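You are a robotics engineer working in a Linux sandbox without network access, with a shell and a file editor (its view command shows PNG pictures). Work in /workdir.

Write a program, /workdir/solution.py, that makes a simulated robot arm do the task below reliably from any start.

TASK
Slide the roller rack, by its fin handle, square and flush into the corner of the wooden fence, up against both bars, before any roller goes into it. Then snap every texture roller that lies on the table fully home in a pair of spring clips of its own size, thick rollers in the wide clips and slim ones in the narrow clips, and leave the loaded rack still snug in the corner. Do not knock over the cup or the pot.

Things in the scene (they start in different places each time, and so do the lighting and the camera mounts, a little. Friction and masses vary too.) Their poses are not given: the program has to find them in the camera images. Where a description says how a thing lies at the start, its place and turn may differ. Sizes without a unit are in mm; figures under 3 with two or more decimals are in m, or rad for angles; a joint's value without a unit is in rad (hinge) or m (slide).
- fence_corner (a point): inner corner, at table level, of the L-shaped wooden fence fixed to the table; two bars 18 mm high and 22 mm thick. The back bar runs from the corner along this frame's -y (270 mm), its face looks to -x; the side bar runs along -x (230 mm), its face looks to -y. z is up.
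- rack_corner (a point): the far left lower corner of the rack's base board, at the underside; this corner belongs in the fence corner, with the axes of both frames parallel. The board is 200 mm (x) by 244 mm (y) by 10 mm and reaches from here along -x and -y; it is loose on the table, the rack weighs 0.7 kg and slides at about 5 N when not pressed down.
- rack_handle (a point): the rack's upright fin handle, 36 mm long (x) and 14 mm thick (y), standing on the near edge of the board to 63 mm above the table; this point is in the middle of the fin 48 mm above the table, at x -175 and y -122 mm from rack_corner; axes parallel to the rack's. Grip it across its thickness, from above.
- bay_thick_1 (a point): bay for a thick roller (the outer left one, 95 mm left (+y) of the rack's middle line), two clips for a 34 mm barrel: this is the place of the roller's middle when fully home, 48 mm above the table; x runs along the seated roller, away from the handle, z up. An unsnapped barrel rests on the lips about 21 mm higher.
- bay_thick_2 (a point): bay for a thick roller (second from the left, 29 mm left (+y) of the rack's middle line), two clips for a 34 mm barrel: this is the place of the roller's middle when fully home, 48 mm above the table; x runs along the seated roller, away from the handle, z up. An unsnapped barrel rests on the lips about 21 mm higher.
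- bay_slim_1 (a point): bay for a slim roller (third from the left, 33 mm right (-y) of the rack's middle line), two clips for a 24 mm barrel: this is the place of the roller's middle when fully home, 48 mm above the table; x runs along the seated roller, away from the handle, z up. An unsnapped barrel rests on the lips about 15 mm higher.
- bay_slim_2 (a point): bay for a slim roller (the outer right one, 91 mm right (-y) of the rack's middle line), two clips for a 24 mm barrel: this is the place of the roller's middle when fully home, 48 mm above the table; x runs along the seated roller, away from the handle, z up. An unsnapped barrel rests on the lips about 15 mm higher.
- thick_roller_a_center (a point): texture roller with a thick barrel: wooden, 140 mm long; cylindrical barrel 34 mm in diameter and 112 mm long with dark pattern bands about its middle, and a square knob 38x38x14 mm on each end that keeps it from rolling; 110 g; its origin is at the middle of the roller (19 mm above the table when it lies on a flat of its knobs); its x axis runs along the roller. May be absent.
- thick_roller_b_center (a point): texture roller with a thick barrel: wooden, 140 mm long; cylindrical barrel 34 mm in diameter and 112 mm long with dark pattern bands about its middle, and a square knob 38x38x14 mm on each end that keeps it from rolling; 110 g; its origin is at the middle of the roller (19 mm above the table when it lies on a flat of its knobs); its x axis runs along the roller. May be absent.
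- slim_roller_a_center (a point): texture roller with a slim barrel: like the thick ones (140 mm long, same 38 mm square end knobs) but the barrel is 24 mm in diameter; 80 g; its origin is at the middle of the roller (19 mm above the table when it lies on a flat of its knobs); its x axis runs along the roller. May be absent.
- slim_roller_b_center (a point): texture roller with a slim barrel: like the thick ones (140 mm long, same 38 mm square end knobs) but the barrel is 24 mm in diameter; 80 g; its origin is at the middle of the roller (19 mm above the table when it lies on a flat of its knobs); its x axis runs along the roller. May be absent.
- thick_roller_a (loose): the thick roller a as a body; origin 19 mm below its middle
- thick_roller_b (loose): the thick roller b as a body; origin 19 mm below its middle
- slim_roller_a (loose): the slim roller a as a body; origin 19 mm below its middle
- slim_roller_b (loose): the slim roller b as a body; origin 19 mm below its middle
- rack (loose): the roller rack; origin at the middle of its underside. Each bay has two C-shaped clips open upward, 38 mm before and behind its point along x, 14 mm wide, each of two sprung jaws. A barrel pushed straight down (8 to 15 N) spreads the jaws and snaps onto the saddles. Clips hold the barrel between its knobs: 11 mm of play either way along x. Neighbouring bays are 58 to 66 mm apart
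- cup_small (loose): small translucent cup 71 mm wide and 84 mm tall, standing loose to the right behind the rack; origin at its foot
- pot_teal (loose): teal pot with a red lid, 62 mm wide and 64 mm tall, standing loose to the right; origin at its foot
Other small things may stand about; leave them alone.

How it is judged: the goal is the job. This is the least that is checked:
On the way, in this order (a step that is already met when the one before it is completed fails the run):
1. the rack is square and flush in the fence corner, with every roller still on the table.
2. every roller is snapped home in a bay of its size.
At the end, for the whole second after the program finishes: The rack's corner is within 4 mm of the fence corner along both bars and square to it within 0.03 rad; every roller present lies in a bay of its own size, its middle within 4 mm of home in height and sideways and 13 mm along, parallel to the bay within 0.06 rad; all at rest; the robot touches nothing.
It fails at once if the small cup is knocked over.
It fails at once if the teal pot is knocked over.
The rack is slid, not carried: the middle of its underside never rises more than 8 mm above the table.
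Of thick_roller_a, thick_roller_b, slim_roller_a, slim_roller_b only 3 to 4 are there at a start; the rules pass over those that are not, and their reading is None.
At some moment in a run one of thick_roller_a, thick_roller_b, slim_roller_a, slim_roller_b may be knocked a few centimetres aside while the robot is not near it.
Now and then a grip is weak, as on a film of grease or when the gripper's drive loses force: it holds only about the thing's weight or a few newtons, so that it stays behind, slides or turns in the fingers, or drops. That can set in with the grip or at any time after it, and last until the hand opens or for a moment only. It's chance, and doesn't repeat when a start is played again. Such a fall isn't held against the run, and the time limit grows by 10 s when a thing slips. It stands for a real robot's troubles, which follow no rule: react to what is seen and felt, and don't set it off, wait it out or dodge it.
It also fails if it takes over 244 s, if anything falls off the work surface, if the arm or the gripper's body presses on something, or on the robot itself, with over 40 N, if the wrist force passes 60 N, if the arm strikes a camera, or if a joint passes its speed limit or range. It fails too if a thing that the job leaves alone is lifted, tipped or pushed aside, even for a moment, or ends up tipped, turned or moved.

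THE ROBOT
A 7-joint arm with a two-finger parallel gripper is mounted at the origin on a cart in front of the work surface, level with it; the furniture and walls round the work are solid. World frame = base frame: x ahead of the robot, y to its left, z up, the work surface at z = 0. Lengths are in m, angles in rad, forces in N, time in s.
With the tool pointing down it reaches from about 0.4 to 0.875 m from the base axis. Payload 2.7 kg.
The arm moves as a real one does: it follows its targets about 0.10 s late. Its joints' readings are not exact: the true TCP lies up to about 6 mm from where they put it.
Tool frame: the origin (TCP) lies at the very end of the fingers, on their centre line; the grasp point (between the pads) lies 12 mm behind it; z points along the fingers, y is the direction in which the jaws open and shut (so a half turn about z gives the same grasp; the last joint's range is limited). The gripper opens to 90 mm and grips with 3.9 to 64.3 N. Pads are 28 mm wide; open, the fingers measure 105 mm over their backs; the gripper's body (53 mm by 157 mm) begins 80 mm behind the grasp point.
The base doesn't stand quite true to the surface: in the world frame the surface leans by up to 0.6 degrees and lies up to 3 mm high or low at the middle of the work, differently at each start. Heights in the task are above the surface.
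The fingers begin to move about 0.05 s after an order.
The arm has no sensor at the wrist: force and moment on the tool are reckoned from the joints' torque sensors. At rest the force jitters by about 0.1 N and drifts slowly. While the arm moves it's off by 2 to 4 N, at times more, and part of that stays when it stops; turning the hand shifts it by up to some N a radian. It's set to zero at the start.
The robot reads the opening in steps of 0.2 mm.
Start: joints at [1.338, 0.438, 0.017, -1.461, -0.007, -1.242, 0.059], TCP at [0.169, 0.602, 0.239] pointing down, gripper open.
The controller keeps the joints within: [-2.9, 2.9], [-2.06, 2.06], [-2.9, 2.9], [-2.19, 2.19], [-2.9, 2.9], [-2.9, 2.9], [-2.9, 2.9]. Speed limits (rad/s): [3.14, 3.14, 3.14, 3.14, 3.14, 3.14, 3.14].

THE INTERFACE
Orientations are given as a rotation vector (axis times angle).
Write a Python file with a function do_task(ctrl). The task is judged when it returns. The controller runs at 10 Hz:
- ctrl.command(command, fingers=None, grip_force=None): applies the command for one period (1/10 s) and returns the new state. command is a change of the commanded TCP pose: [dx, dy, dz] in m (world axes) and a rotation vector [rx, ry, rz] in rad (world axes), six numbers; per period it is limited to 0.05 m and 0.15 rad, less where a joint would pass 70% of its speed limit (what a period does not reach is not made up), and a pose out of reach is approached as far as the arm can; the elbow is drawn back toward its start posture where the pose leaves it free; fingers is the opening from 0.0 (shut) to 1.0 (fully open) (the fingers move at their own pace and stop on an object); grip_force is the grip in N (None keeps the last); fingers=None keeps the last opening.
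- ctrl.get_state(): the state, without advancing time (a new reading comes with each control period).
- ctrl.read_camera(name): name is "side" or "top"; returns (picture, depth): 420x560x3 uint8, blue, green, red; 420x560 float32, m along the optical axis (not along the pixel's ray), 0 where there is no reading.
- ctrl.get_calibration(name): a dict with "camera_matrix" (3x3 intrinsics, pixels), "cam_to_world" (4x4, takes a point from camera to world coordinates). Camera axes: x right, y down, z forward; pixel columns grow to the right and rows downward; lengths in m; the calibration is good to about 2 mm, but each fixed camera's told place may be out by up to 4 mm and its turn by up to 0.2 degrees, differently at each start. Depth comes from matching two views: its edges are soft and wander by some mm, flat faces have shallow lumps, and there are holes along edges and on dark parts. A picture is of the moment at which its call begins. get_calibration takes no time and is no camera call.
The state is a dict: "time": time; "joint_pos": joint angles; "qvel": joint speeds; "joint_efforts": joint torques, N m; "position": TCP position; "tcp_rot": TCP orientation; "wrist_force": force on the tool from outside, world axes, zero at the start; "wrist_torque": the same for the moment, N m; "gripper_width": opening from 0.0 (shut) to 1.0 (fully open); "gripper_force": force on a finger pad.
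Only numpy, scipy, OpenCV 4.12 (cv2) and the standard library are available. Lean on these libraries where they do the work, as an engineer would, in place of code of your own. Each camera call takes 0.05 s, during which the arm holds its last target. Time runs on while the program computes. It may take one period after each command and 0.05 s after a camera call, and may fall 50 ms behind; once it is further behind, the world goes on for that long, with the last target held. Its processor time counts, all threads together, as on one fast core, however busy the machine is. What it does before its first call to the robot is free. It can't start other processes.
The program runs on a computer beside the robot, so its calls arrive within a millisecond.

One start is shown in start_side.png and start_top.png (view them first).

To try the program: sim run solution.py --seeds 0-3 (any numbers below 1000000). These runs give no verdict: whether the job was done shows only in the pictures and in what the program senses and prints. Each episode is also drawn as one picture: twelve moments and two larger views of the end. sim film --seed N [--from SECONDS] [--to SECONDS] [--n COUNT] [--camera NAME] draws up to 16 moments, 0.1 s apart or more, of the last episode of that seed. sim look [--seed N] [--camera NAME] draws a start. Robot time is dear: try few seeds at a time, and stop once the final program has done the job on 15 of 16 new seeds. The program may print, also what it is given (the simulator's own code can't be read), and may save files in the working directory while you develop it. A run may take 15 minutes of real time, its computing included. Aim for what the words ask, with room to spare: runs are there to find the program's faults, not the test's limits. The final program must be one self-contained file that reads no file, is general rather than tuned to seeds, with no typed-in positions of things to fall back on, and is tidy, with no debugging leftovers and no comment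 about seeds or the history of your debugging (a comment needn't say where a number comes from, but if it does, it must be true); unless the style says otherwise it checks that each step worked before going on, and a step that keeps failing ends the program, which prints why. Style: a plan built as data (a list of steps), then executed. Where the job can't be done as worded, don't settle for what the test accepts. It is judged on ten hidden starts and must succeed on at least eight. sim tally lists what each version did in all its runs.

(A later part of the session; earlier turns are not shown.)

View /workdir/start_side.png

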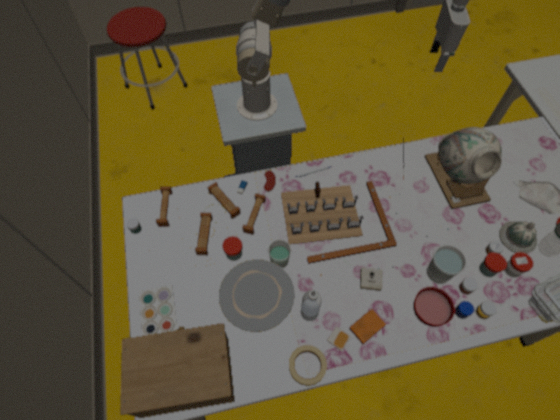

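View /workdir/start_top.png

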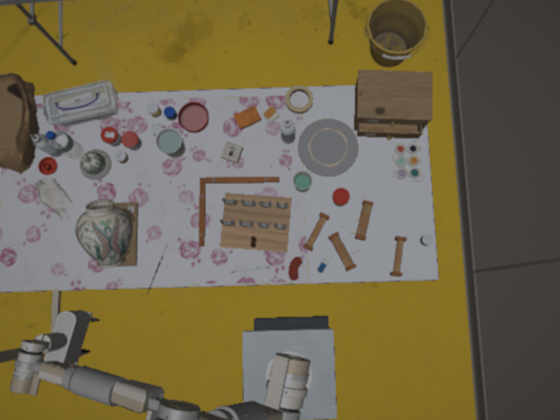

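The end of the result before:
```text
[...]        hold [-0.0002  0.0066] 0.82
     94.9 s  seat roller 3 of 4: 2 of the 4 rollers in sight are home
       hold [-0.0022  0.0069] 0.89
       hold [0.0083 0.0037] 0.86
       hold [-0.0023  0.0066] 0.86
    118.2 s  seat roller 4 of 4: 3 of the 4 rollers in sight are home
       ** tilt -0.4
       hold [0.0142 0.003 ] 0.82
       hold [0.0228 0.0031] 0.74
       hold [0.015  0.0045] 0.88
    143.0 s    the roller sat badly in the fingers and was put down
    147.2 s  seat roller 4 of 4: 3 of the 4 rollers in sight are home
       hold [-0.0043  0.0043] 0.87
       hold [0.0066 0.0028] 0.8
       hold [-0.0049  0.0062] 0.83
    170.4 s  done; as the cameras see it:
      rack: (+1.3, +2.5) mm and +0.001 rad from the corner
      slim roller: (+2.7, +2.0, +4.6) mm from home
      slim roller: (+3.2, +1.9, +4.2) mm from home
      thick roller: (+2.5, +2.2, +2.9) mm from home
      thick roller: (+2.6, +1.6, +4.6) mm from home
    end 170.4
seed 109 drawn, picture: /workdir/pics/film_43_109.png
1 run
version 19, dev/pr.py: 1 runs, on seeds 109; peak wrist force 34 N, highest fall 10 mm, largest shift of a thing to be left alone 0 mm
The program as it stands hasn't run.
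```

```bash
cd /workdir && awk 'length>110{print NR": "length}' solution.py; grep -n -A26 "def inspect_hold" solution.py; md5sum solution.py; sim run solution.py --seeds 112-115
```

```text
949:    def inspect_hold(self, home, size):
950-        """How far along the bay the held roller's middle is; None if it is askew or far off."""
951-        views = [View(camera, 2) for camera in self.cameras]
952-        for view in views:
953-            view.hide(self.hand_parts())
954-            for other in filter(self.is_home, self.rollers):
955-                view.usable &= ~view.camera.silhouette(other.parts, 1) | (view.height > CARRY_Z - 0.03)
956-        shape = roller_shape(RADIUS[size], shaded=True)
957-        starts = [(along, 0.0) for along in np.linspace(-0.03, 0.03, 9)]
958-
959-        def model(pitch, place):
960-            middle = to_world((*place, CARRY_Z + self.droop - HOME_Z), home)
961-            return posed(shape, np.r_[middle, home[3], pitch])
962-
963-        # The arm may hide one end, so a tilt is believed only if it explains much more.
964-        ((along, _), level), *tilted = (fit(views, partial(model, pitch), starts, (0.001, 0.001), True)
965-                                        for pitch in (0.0, -0.4, 0.4))
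966-        askew = any(1 - explained < 0.8 * (1 - level) for _, explained in tilted)
967-        return None if askew or level < 0.35 or abs(along) > 0.015 else along
968-
969-    def set_down(self, roller, along=0.0):
970-        """Lay the held roller on the roomiest of the places where rollers lay at first."""
971-        points = np.vstack([sample_points(self.others(roller) + self.fixtures), self.clutter])
972-        place = max(self.start_places, key=lambda pose: distance_to_rectangle(
973-            to_local(points, pose), HALF_LENGTH + 0.02, KNOB + 0.01).min())
974-        self.carry(roller, flat(*place[:2], self.hand_yaw(place)), along)
975-        self.arm.move((*self.arm.target[:2], self.table_z + self.droop + 0.05))
ef02638463195a87117085dbddc713b1  solution.py
seed 112: ran (99.62 s, 8.03 s of it while the program computed)
  peaks (forces smoothed over 0.04 s; joint_speed as a share of its limit): {'wrist_N': 31.54, 'joint_speed': 0.41}
  printed:
      0.0 s  slide the rack into the corner: the rack is 53.5 mm and 88.2 mm off the bars, -0.023 rad off square
     22.7 s  seat roller 1 of 3: 0 of the 3 rollers in sight are home
     44.9 s  seat roller 2 of 3: 1 of the 3 rollers in sight are home
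     70.3 s  seat roller 3 of 3: 2 of the 3 rollers in sight are home
     96.3 s  done; as the cameras see it:
      rack: (+1.5, +1.7) mm and -0.006 rad from the corner
      thick roller: (+3.1, +3.4, +0.6) mm from home
      slim roller: (+2.9, +2.1, +3.3) mm from home
      thick roller: (+2.8, +1.9, +4.5) mm from home
seed 113: ran (91.77 s, 7.97 s of it while the program computed)
  peaks (forces smoothed over 0.04 s; joint_speed as a share of its limit): {'wrist_N': 39.83, 'joint_speed': 0.25}
  printed:
      0.0 s  slide the rack into the corner: the rack is 30.8 mm and 57.2 mm off the bars, -0.164 rad off square
     20.8 s  seat roller 1 of 3: 0 of the 3 rollers in sight are home
     43.1 s  seat roller 2 of 3: 1 of the 3 rollers in sight are home
     66.8 s  seat roller 3 of 3: 2 of the 3 rollers in sight are home
     88.4 s  done; as the cameras see it:
      rack: (-1.0, +1.3) mm and +0.005 rad from the corner
      thick roller: (+1.6, +1.0, +4.7) mm from home
      slim roller: (-0.3, +0.6, +2.0) mm from home
      slim roller: (-0.6, +0.5, +3.2) mm from home
seed 114: ran (95.32 s, 7.92 s of it while the program computed)
  peaks (forces smoothed over 0.04 s; joint_speed as a share of its limit): {'wrist_N': 35.49, 'joint_speed': 0.23}
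  printed:
      0.0 s  slide the rack into the corner: the rack is 51.2 mm and 68.7 mm off the bars, -0.055 rad off square
     21.8 s  seat roller 1 of 3: 0 of the 3 rollers in sight are home
     46.4 s  seat roller 2 of 3: 1 of the 3 rollers in sight are home
     69.3 s  seat roller 3 of 3: 2 of the 3 rollers in sight are home
     92.1 s  done; as the cameras see it:
      rack: (-0.0, +1.9) mm and +0.003 rad from the corner
      thick roller: (+4.6, +2.6, +3.6) mm from home
      slim roller: (-0.0, +2.1, +2.8) mm from home
      slim roller: (+0.5, +2.1, +2.8) mm from home
seed 115: ran (102.88 s, 8.38 s of it while the program computed)
  peaks (forces smoothed over 0.04 s; joint_speed as a share of its limit): {'wrist_N': 34.42, 'joint_speed': 0.48}
  printed:
      0.0 s  slide the rack into the corner: the rack is 48.9 mm and 56.8 mm off the bars, -0.016 rad off square
     14.3 s    the hand moved on without feeling the fence
     17.1 s  slide the rack into the corner: the rack is 46.0 mm and 0.5 mm off the bars, -0.012 rad off square
     32.7 s  seat roller 1 of 3: 0 of the 3 rollers in sight are home
     55.2 s  seat roller 2 of 3: 1 of the 3 rollers in sight are home
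     76.5 s  seat roller 3 of 3: 2 of the 3 rollers in sight are home
     99.4 s  done; as the cameras see it:
      rack: (+0.1, +1.6) mm and +0.001 rad from the corner
      slim roller: (+0.6, +2.3, +1.9) mm from home
      slim roller: (-0.4, +1.9, +1.9) mm from home
      thick roller: (+1.5, +2.1, +3.1) mm from home
seed 112 drawn, picture: /workdir/pics/film_47_112.png
seed 113 drawn, picture: /workdir/pics/film_47_113.png
seed 114 drawn, picture: /workdir/pics/film_47_114.png
seed 115 drawn, picture: /workdir/pics/film_47_115.png
4 run
```

```bash
cd /workdir && sim run solution.py --seeds 116-119; sim tally | tail -1
```

```text
seed 116: ran (115.17 s, 11.57 s of it while the program computed)
  peaks (forces smoothed over 0.04 s; joint_speed as a share of its limit): {'wrist_N': 35.58, 'joint_speed': 0.39}
  printed:
      0.0 s  slide the rack into the corner: the rack is 50.6 mm and 56.5 mm off the bars, 0.023 rad off square
     21.0 s  seat roller 1 of 4: 0 of the 4 rollers in sight are home
     43.9 s  seat roller 2 of 4: 1 of the 4 rollers in sight are home
     66.6 s  seat roller 3 of 4: 2 of the 4 rollers in sight are home
     88.0 s  seat roller 4 of 4: 3 of the 4 rollers in sight are home
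    111.4 s  done; as the cameras see it:
      rack: (+1.6, +2.1) mm and +0.001 rad from the corner
      slim roller: (-1.0, +1.6, +1.4) mm from home
      slim roller: (-0.5, +1.5, +2.2) mm from home
      thick roller: (+1.5, +1.9, +2.2) mm from home
      thick roller: (-0.4, +0.6, +4.1) mm from home
seed 117: ran (115.48 s, 11.68 s of it while the program computed)
  peaks (forces smoothed over 0.04 s; joint_speed as a share of its limit): {'wrist_N': 33.58, 'joint_speed': 0.23}
  printed:
      0.0 s  slide the rack into the corner: the rack is 41.1 mm and 79.5 mm off the bars, -0.054 rad off square
     21.2 s  seat roller 1 of 4: 0 of the 4 rollers in sight are home
     44.3 s  seat roller 2 of 4: 1 of the 4 rollers in sight are home
     66.8 s  seat roller 3 of 4: 2 of the 4 rollers in sight are home
     89.8 s  seat roller 4 of 4: 3 of the 4 rollers in sight are home
    111.6 s  done; as the cameras see it:
      rack: (+1.0, +1.8) mm and +0.003 rad from the corner
      slim roller: (+0.1, +1.0, +1.6) mm from home
      slim roller: (+1.6, +0.7, +1.9) mm from home
      thick roller: (+1.6, -0.3, +3.3) mm from home
      thick roller: (+1.4, -0.3, +3.3) mm from home
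seed 118: ran (99.49 s, 9.39 s of it while the program computed)
  peaks (forces smoothed over 0.04 s; joint_speed as a share of its limit): {'wrist_N': 33.29, 'joint_speed': 0.41}
  printed:
      0.0 s  slide the rack into the corner: the rack is 40.5 mm and 42.3 mm off the bars, 0.016 rad off square
     19.5 s  seat roller 1 of 3: 0 of the 3 rollers in sight are home
     24.1 s    the roller has moved
     27.3 s  seat roller 1 of 3: 0 of the 3 rollers in sight are home
     50.7 s  seat roller 2 of 3: 1 of the 3 rollers in sight are home
     73.5 s  seat roller 3 of 3: 2 of the 3 rollers in sight are home
     96.3 s  done; as the cameras see it:
      rack: (-0.1, +1.0) mm and +0.001 rad from the corner
      slim roller: (-1.2, +1.3, +3.1) mm from home
      thick roller: (+1.6, +1.5, +2.7) mm from home
      slim roller: (-1.4, +0.9, +3.3) mm from home
seed 119: ran (94.58 s, 8.08 s of it while the program computed)
  peaks (forces smoothed over 0.04 s; joint_speed as a share of its limit): {'wrist_N': 38.85, 'joint_speed': 0.21}
  printed:
      0.0 s  slide the rack into the corner: the rack is 14.9 mm and 115.5 mm off the bars, -0.242 rad off square
     20.2 s  seat roller 1 of 3: 0 of the 3 rollers in sight are home
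     44.2 s  seat roller 2 of 3: 1 of the 3 rollers in sight are home
     66.9 s  seat roller 3 of 3: 2 of the 3 rollers in sight are home
     91.1 s  done; as the cameras see it:
      rack: (+0.8, +0.7) mm and -0.004 rad from the corner
      thick roller: (+0.7, +1.1, +0.9) mm from home
      slim roller: (-1.5, +1.2, -0.0) mm from home
      thick roller: (+1.2, +1.3, +3.1) mm from home
seed 116 drawn, picture: /workdir/pics/film_51_116.png
seed 117 drawn, picture: /workdir/pics/film_51_117.png
seed 118 drawn, picture: /workdir/pics/film_51_118.png
seed 119 drawn, picture: /workdir/pics/film_51_119.png
4 run
version 20, solution.py as it stands: 8 runs, on seeds 112-119; peak wrist force 40 N, highest fall 0 mm
```

```bash
cd /workdir && cat > dev/ends.py <<'EOF'
import cv2,sys,glob,numpy as np
out=[]
for s in sys.argv[1:]:
    f=max(glob.glob(f'pics/film_*_{s}.png'),key=lambda f:int(f.split('_')[1]))
    im=cv2.resize(cv2.imread(f)[790:1000,160:470],None,fx=1.5,fy=1.5,interpolation=cv2.INTER_CUBIC)
    cv2.putText(im,s,(5,22),0,.8,(0,0,0),2);out.append(im)
out+=[out[0]*0]*(-len(out)%3)
cv2.imwrite('v.png',np.vstack([np.hstack(out[i:i+3]) for i in range(0,len(out),3)]))
EOF
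python3 dev/ends.py 112 113 114 115 116 117 118 119
```

View /workdir/v.png

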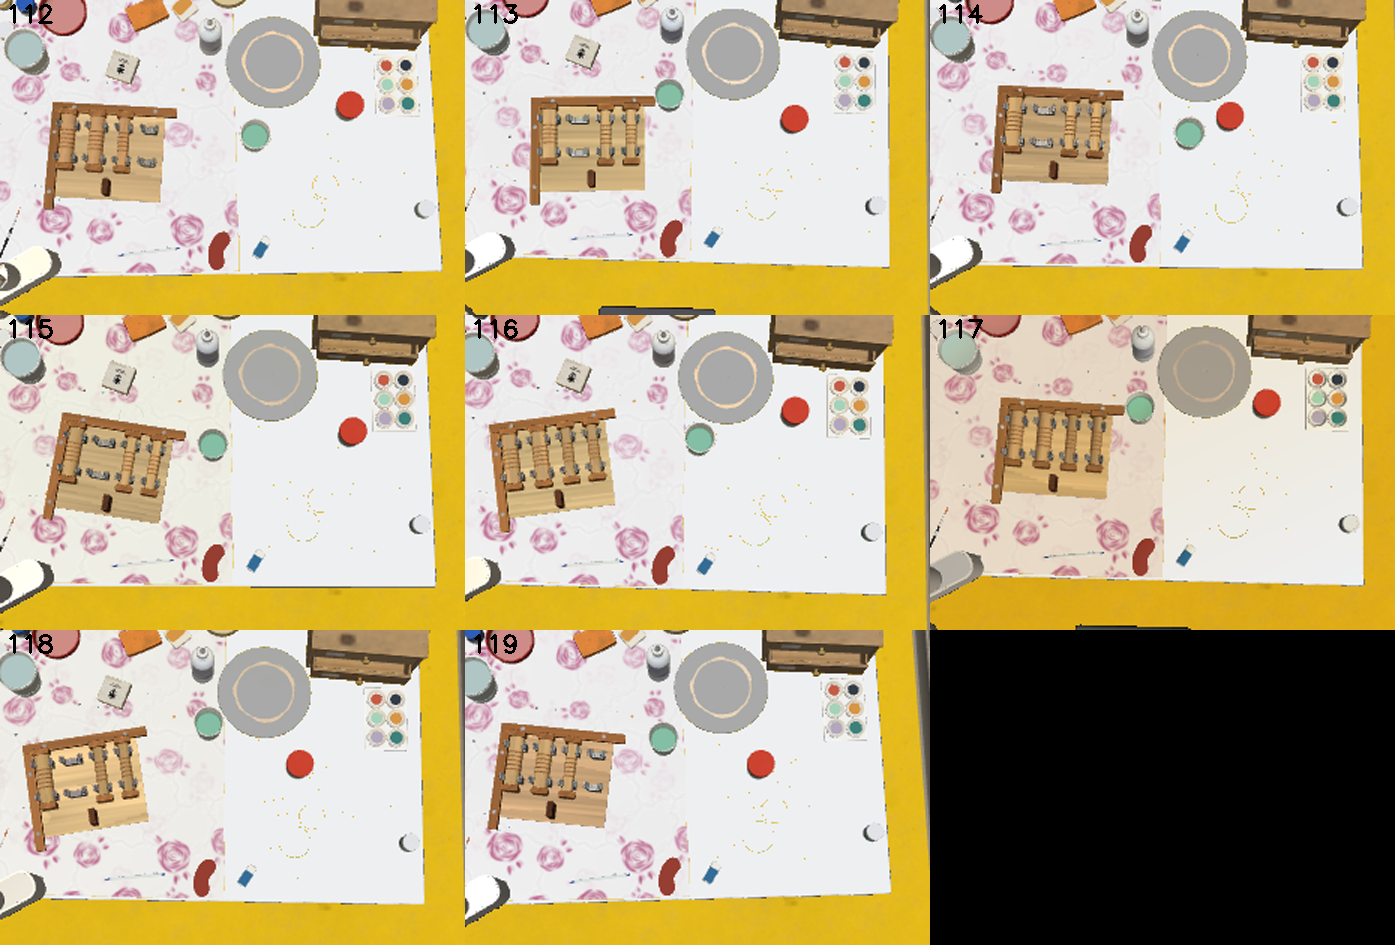

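```bash
cd /workdir && sim run solution.py --seeds 120-123; sim tally | tail -1
```

```text
seed 120: ran (126.93 s, 13.03 s of it while the program computed)
  peaks (forces smoothed over 0.04 s; joint_speed as a share of its limit): {'wrist_N': 37.58, 'joint_speed': 0.24}
  printed:
      0.0 s  slide the rack into the corner: the rack is 37.1 mm and 66.1 mm off the bars, -0.064 rad off square
     15.0 s    the hand moved on without feeling the fence
     17.7 s  slide the rack into the corner: the rack is 47.9 mm and 0.4 mm off the bars, -0.014 rad off square
     34.0 s  seat roller 1 of 4: 0 of the 4 rollers in sight are home
     57.3 s  seat roller 2 of 4: 1 of the 4 rollers in sight are home
     79.9 s  seat roller 3 of 4: 2 of the 4 rollers in sight are home
    101.2 s  seat roller 4 of 4: 3 of the 4 rollers in sight are home
    123.2 s  done; as the cameras see it:
      rack: (+2.3, +3.2) mm and +0.001 rad from the corner
      slim roller: (+1.6, +2.7, +3.6) mm from home
      thick roller: (+2.5, +1.4, +2.7) mm from home
      slim roller: (+1.3, +2.2, +1.8) mm from home
      thick roller: (-1.6, +1.4, +3.8) mm from home
seed 121: ran (129.62 s, 12.42 s of it while the program computed)
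  peaks (forces smoothed over 0.04 s; joint_speed as a share of its limit): {'wrist_N': 37.14, 'joint_speed': 0.4}
  printed:
      0.0 s  slide the rack into the corner: the rack is 38.4 mm and 54.9 mm off the bars, -0.055 rad off square
     19.7 s  slide the rack into the corner: the rack is 0.4 mm and 5.8 mm off the bars, 0.002 rad off square
     33.9 s  seat roller 1 of 4: 0 of the 4 rollers in sight are home
     57.1 s  seat roller 2 of 4: 1 of the 4 rollers in sight are home
     81.3 s  seat roller 3 of 4: 2 of the 4 rollers in sight are home
    102.9 s  seat roller 4 of 4: 3 of the 4 rollers in sight are home
    125.9 s  done; as the cameras see it:
      rack: (+0.4, +2.6) mm and +0.004 rad from the corner
      thick roller: (+2.0, +1.1, +4.8) mm from home
      thick roller: (+1.5, +1.8, +4.6) mm from home
      slim roller: (+1.5, +1.5, +4.4) mm from home
      slim roller: (+1.3, +1.1, +5.1) mm from home
seed 122: ran (87.54 s, 7.74 s of it while the program computed)
  peaks (forces smoothed over 0.04 s; joint_speed as a share of its limit): {'wrist_N': 34.27, 'joint_speed': 0.27}
  printed:
      0.0 s  slide the rack into the corner: the rack is 16.2 mm and 86.7 mm off the bars, -0.212 rad off square
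     20.7 s  seat roller 1 of 3: 0 of the 3 rollers in sight are home
     43.1 s  seat roller 2 of 3: 1 of the 3 rollers in sight are home
     62.5 s  seat roller 3 of 3: 2 of the 3 rollers in sight are home
     84.2 s  done; as the cameras see it:
      rack: (-0.2, +2.0) mm and +0.003 rad from the corner
      slim roller: (+0.2, +2.0, +1.6) mm from home
      slim roller: (+0.0, +2.4, +1.0) mm from home
      thick roller: (+1.7, +2.3, +2.4) mm from home
seed 123: ran (117.87 s, 11.37 s of it while the program computed)
  peaks (forces smoothed over 0.04 s; joint_speed as a share of its limit): {'wrist_N': 35.43, 'joint_speed': 0.42}
  printed:
      0.0 s  slide the rack into the corner: the rack is 43.7 mm and 61.1 mm off the bars, -0.113 rad off square
     20.6 s  seat roller 1 of 4: 0 of the 4 rollers in sight are home
     43.3 s  seat roller 2 of 4: 1 of the 4 rollers in sight are home
     67.7 s  seat roller 3 of 4: 2 of the 4 rollers in sight are home
     90.4 s  seat roller 4 of 4: 3 of the 4 rollers in sight are home
    114.1 s  done; as the cameras see it:
      rack: (-0.6, +1.1) mm and +0.001 rad from the corner
      thick roller: (+1.1, +2.4, +5.1) mm from home
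      slim roller: (+0.9, +0.5, +5.8) mm from home
      thick roller: (+0.5, +1.7, +5.4) mm from home
      slim roller: (+1.9, +0.8, +4.8) mm from home
seed 120 drawn, picture: /workdir/pics/film_55_120.png
seed 121 drawn, picture: /workdir/pics/film_55_121.png
seed 122 drawn, picture: /workdir/pics/film_55_122.png
seed 123 drawn, picture: /workdir/pics/film_55_123.png
4 run
version 20, solution.py as it stands: 12 runs, on seeds 112-123; peak wrist force 40 N, highest fall 1 mm
```

```bash
cd /workdir && sim run solution.py --seeds 124-127; sim tally | tail -1; md5sum solution.py
```

```bash
cd /workdir && for s in 115 120 121; do for t in 11.0 13.0 15.0; do sim film --seed $s --from $t --to $(python3 -c "print(round($t+1.0,1))") --n 2 --camera side; done; sim film --seed $s --from 17 --to 18 --n 2 --camera side; done > /tmp/l.txt; python3 - <<'EOF'
import cv2,numpy as np
fs=[l.split()[-1] for l in open('/tmp/l.txt')]
out=[]
for f in fs:
    im=cv2.imread(f)
    for k in(0,1):
        t=im[:,600*k:600*k+600]; c=cv2.resize(t[140:285,300:450],None,fx=1.3,fy=1.3,interpolation=cv2.INTER_CUBIC); c[:14,:80]=t[:14,:80]; out.append(c)
cv2.imwrite('/workdir/v2.png',np.vstack([np.hstack(out[i:i+8]) for i in(0,8,16)]))
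EOF
```

```text
seed 124: ran (113.37 s, 11.47 s of it while the program computed)
  peaks (forces smoothed over 0.04 s; joint_speed as a share of its limit): {'wrist_N': 34.64, 'joint_speed': 0.26}
  printed:
      0.0 s  slide the rack into the corner: the rack is 49.4 mm and 37.7 mm off the bars, 0.046 rad off square
     20.4 s  seat roller 1 of 4: 0 of the 4 rollers in sight are home
     43.6 s  seat roller 2 of 4: 1 of the 4 rollers in sight are home
     65.5 s  seat roller 3 of 4: 2 of the 4 rollers in sight are home
     88.4 s  seat roller 4 of 4: 3 of the 4 rollers in sight are home
    109.5 s  done; as the cameras see it:
      rack: (+0.4, +1.9) mm and +0.003 rad from the corner
      slim roller: (-1.2, +1.2, +1.9) mm from home
      thick roller: (-0.1, +0.5, +4.7) mm from home
      thick roller: (-0.2, +0.8, +2.6) mm from home
      slim roller: (-1.4, +0.9, +2.2) mm from home
seed 125: ran (115.18 s, 11.48 s of it while the program computed)
  peaks (forces smoothed over 0.04 s; joint_speed as a share of its limit): {'wrist_N': 38.89, 'joint_speed': 0.43}
  printed:
      0.0 s  slide the rack into the corner: the rack is 82.2 mm and 33.8 mm off the bars, 0.186 rad off square
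     21.5 s  seat roller 1 of 4: 0 of the 4 rollers in sight are home
     44.2 s  seat roller 2 of 4: 1 of the 4 rollers in sight are home
     68.0 s  seat roller 3 of 4: 2 of the 4 rollers in sight are home
     88.8 s  seat roller 4 of 4: 3 of the 4 rollers in sight are home
    111.3 s  done; as the cameras see it:
      rack: (+1.2, +1.5) mm and +0.000 rad from the corner
      thick roller: (+2.0, +0.4, +3.7) mm from home
      thick roller: (+1.4, +1.5, +3.3) mm from home
      slim roller: (+1.6, +1.0, +3.5) mm from home
      slim roller: (-0.4, +0.9, +2.0) mm from home
seed 126: ran (93.27 s, 7.67 s of it while the program computed)
  peaks (forces smoothed over 0.04 s; joint_speed as a share of its limit): {'wrist_N': 32.66, 'joint_speed': 0.27}
  printed:
      0.0 s  slide the rack into the corner: the rack is 85.7 mm and 63.3 mm off the bars, 0.220 rad off square
     22.6 s  seat roller 1 of 3: 0 of the 3 rollers in sight are home
     45.0 s  seat roller 2 of 3: 1 of the 3 rollers in sight are home
     67.2 s  seat roller 3 of 3: 2 of the 3 rollers in sight are home
     90.1 s  done; as the cameras see it:
      rack: (+0.2, +2.5) mm and +0.002 rad from the corner
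      slim roller: (+0.3, +2.4, +2.6) mm from home
      slim roller: (+1.5, +2.9, +3.9) mm from home
      thick roller: (+5.4, +3.0, +0.9) mm from home
seed 127: ran (108.71 s, 9.31 s of it while the program computed)
  peaks (forces smoothed over 0.04 s; joint_speed as a share of its limit): {'wrist_N': 37.23, 'joint_speed': 0.27}
  printed:
      0.0 s  slide the rack into the corner: the rack is 72.5 mm and 45.3 mm off the bars, 0.157 rad off square
     21.8 s  seat roller 1 of 3: 0 of the 3 rollers in sight are home
     43.8 s  seat roller 2 of 3: 1 of the 3 rollers in sight are home
     65.3 s  seat roller 3 of 3: 2 of the 3 rollers in sight are home
     81.8 s    the grip gave way
     85.4 s  seat roller 3 of 3: 2 of the 3 rollers in sight are home
    105.3 s  done; as the cameras see it:
      rack: (+1.2, +1.0) mm and -0.005 rad from the corner
      slim roller: (+0.3, +1.4, +3.3) mm from home
      thick roller: (+0.5, +1.3, +3.8) mm from home
      thick roller: (+0.1, +0.6, +4.2) mm from home
seed 124 drawn, picture: /workdir/pics/film_59_124.png
seed 125 drawn, picture: /workdir/pics/film_59_125.png
seed 126 drawn, picture: /workdir/pics/film_59_126.png
seed 127 drawn, picture: /workdir/pics/film_59_127.png
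4 run
version 20, solution.py as it stands: 16 runs, on seeds 112-127; peak wrist force 40 N, highest fall 1 mm
ef02638463195a87117085dbddc713b1  solution.py
```

```bash
cd /workdir && python3 dev/ends.py 120 121 122 123 124 125 126 127; sim tally | tail -11; grep -nE "seed|debug|TODO|open\(|import " solution.py
```

View /workdir/v.png

View /workdir/v2.png

```text
version 10, dev/fb.py: 1 runs, on seeds 11; peak wrist force 35 N, highest fall 32 mm, largest shift of a thing to be left alone 0 mm
version 11, solution.py: 4 runs, on seeds 100-103; peak wrist force 43 N, highest fall 6 mm, largest shift of a thing to be left alone 0 mm
version 12, dev/pr.py: 1 runs, on seeds 101; peak wrist force 43 N, highest fall 0 mm, largest shift of a thing to be left alone 0 mm
version 13, dev/pr.py: 1 runs, on seeds 103; peak wrist force 33 N, highest fall 0 mm
version 14, solution.py: 8 runs, on seeds 104-111; peak wrist force 36 N, highest fall 0 mm, largest shift of a thing to be left alone 0 mm
version 15, dev/pr.py: 1 runs, on seeds 106; peak wrist force 35 N, highest fall 0 mm, largest shift of a thing to be left alone 0 mm
version 16, dev/pr.py: 1 runs, on seeds 106; peak wrist force 35 N, highest fall 0 mm, largest shift of a thing to be left alone 0 mm
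version 17, dev/pr.py: 1 runs, on seeds 109; peak wrist force 34 N, highest fall 0 mm, largest shift of a thing to be left alone 0 mm
version 18, dev/pr2.py: 1 runs, on seeds 110; peak wrist force 36 N, highest fall 0 mm, largest shift of a thing to be left alone 0 mm
version 19, dev/pr.py: 1 runs, on seeds 109; peak wrist force 34 N, highest fall 10 mm, largest shift of a thing to be left alone 0 mm
version 20, solution.py as it stands: 16 runs, on seeds 112-127; peak wrist force 40 N, highest fall 1 mm
11:import itertools
12:from dataclasses import dataclass
13:from functools import partial
14:from typing import Callable
16:import cv2
17:import numpy as np
18:from scipy.optimize import least_squares
19:from scipy.spatial import cKDTree
20:from scipy.spatial.transform import Rotation
```

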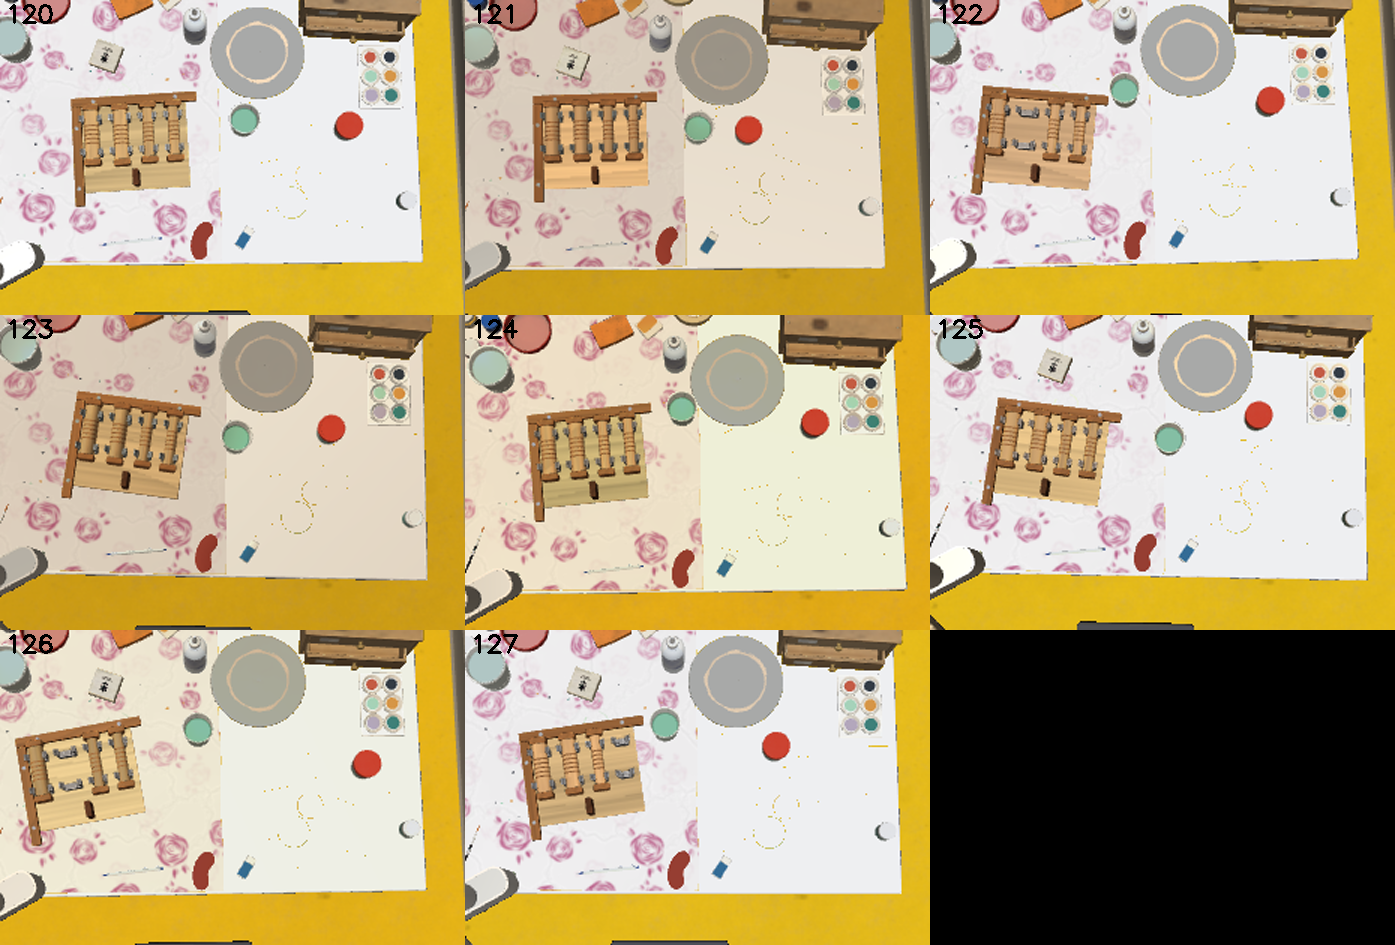

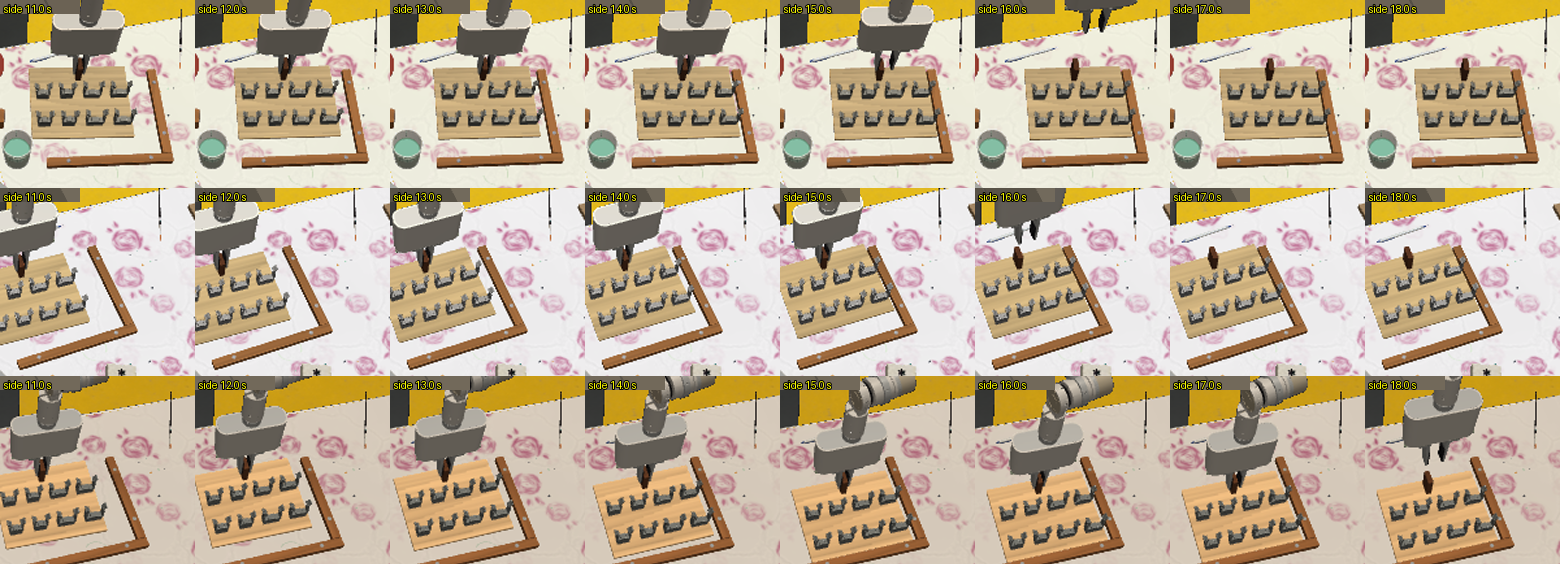

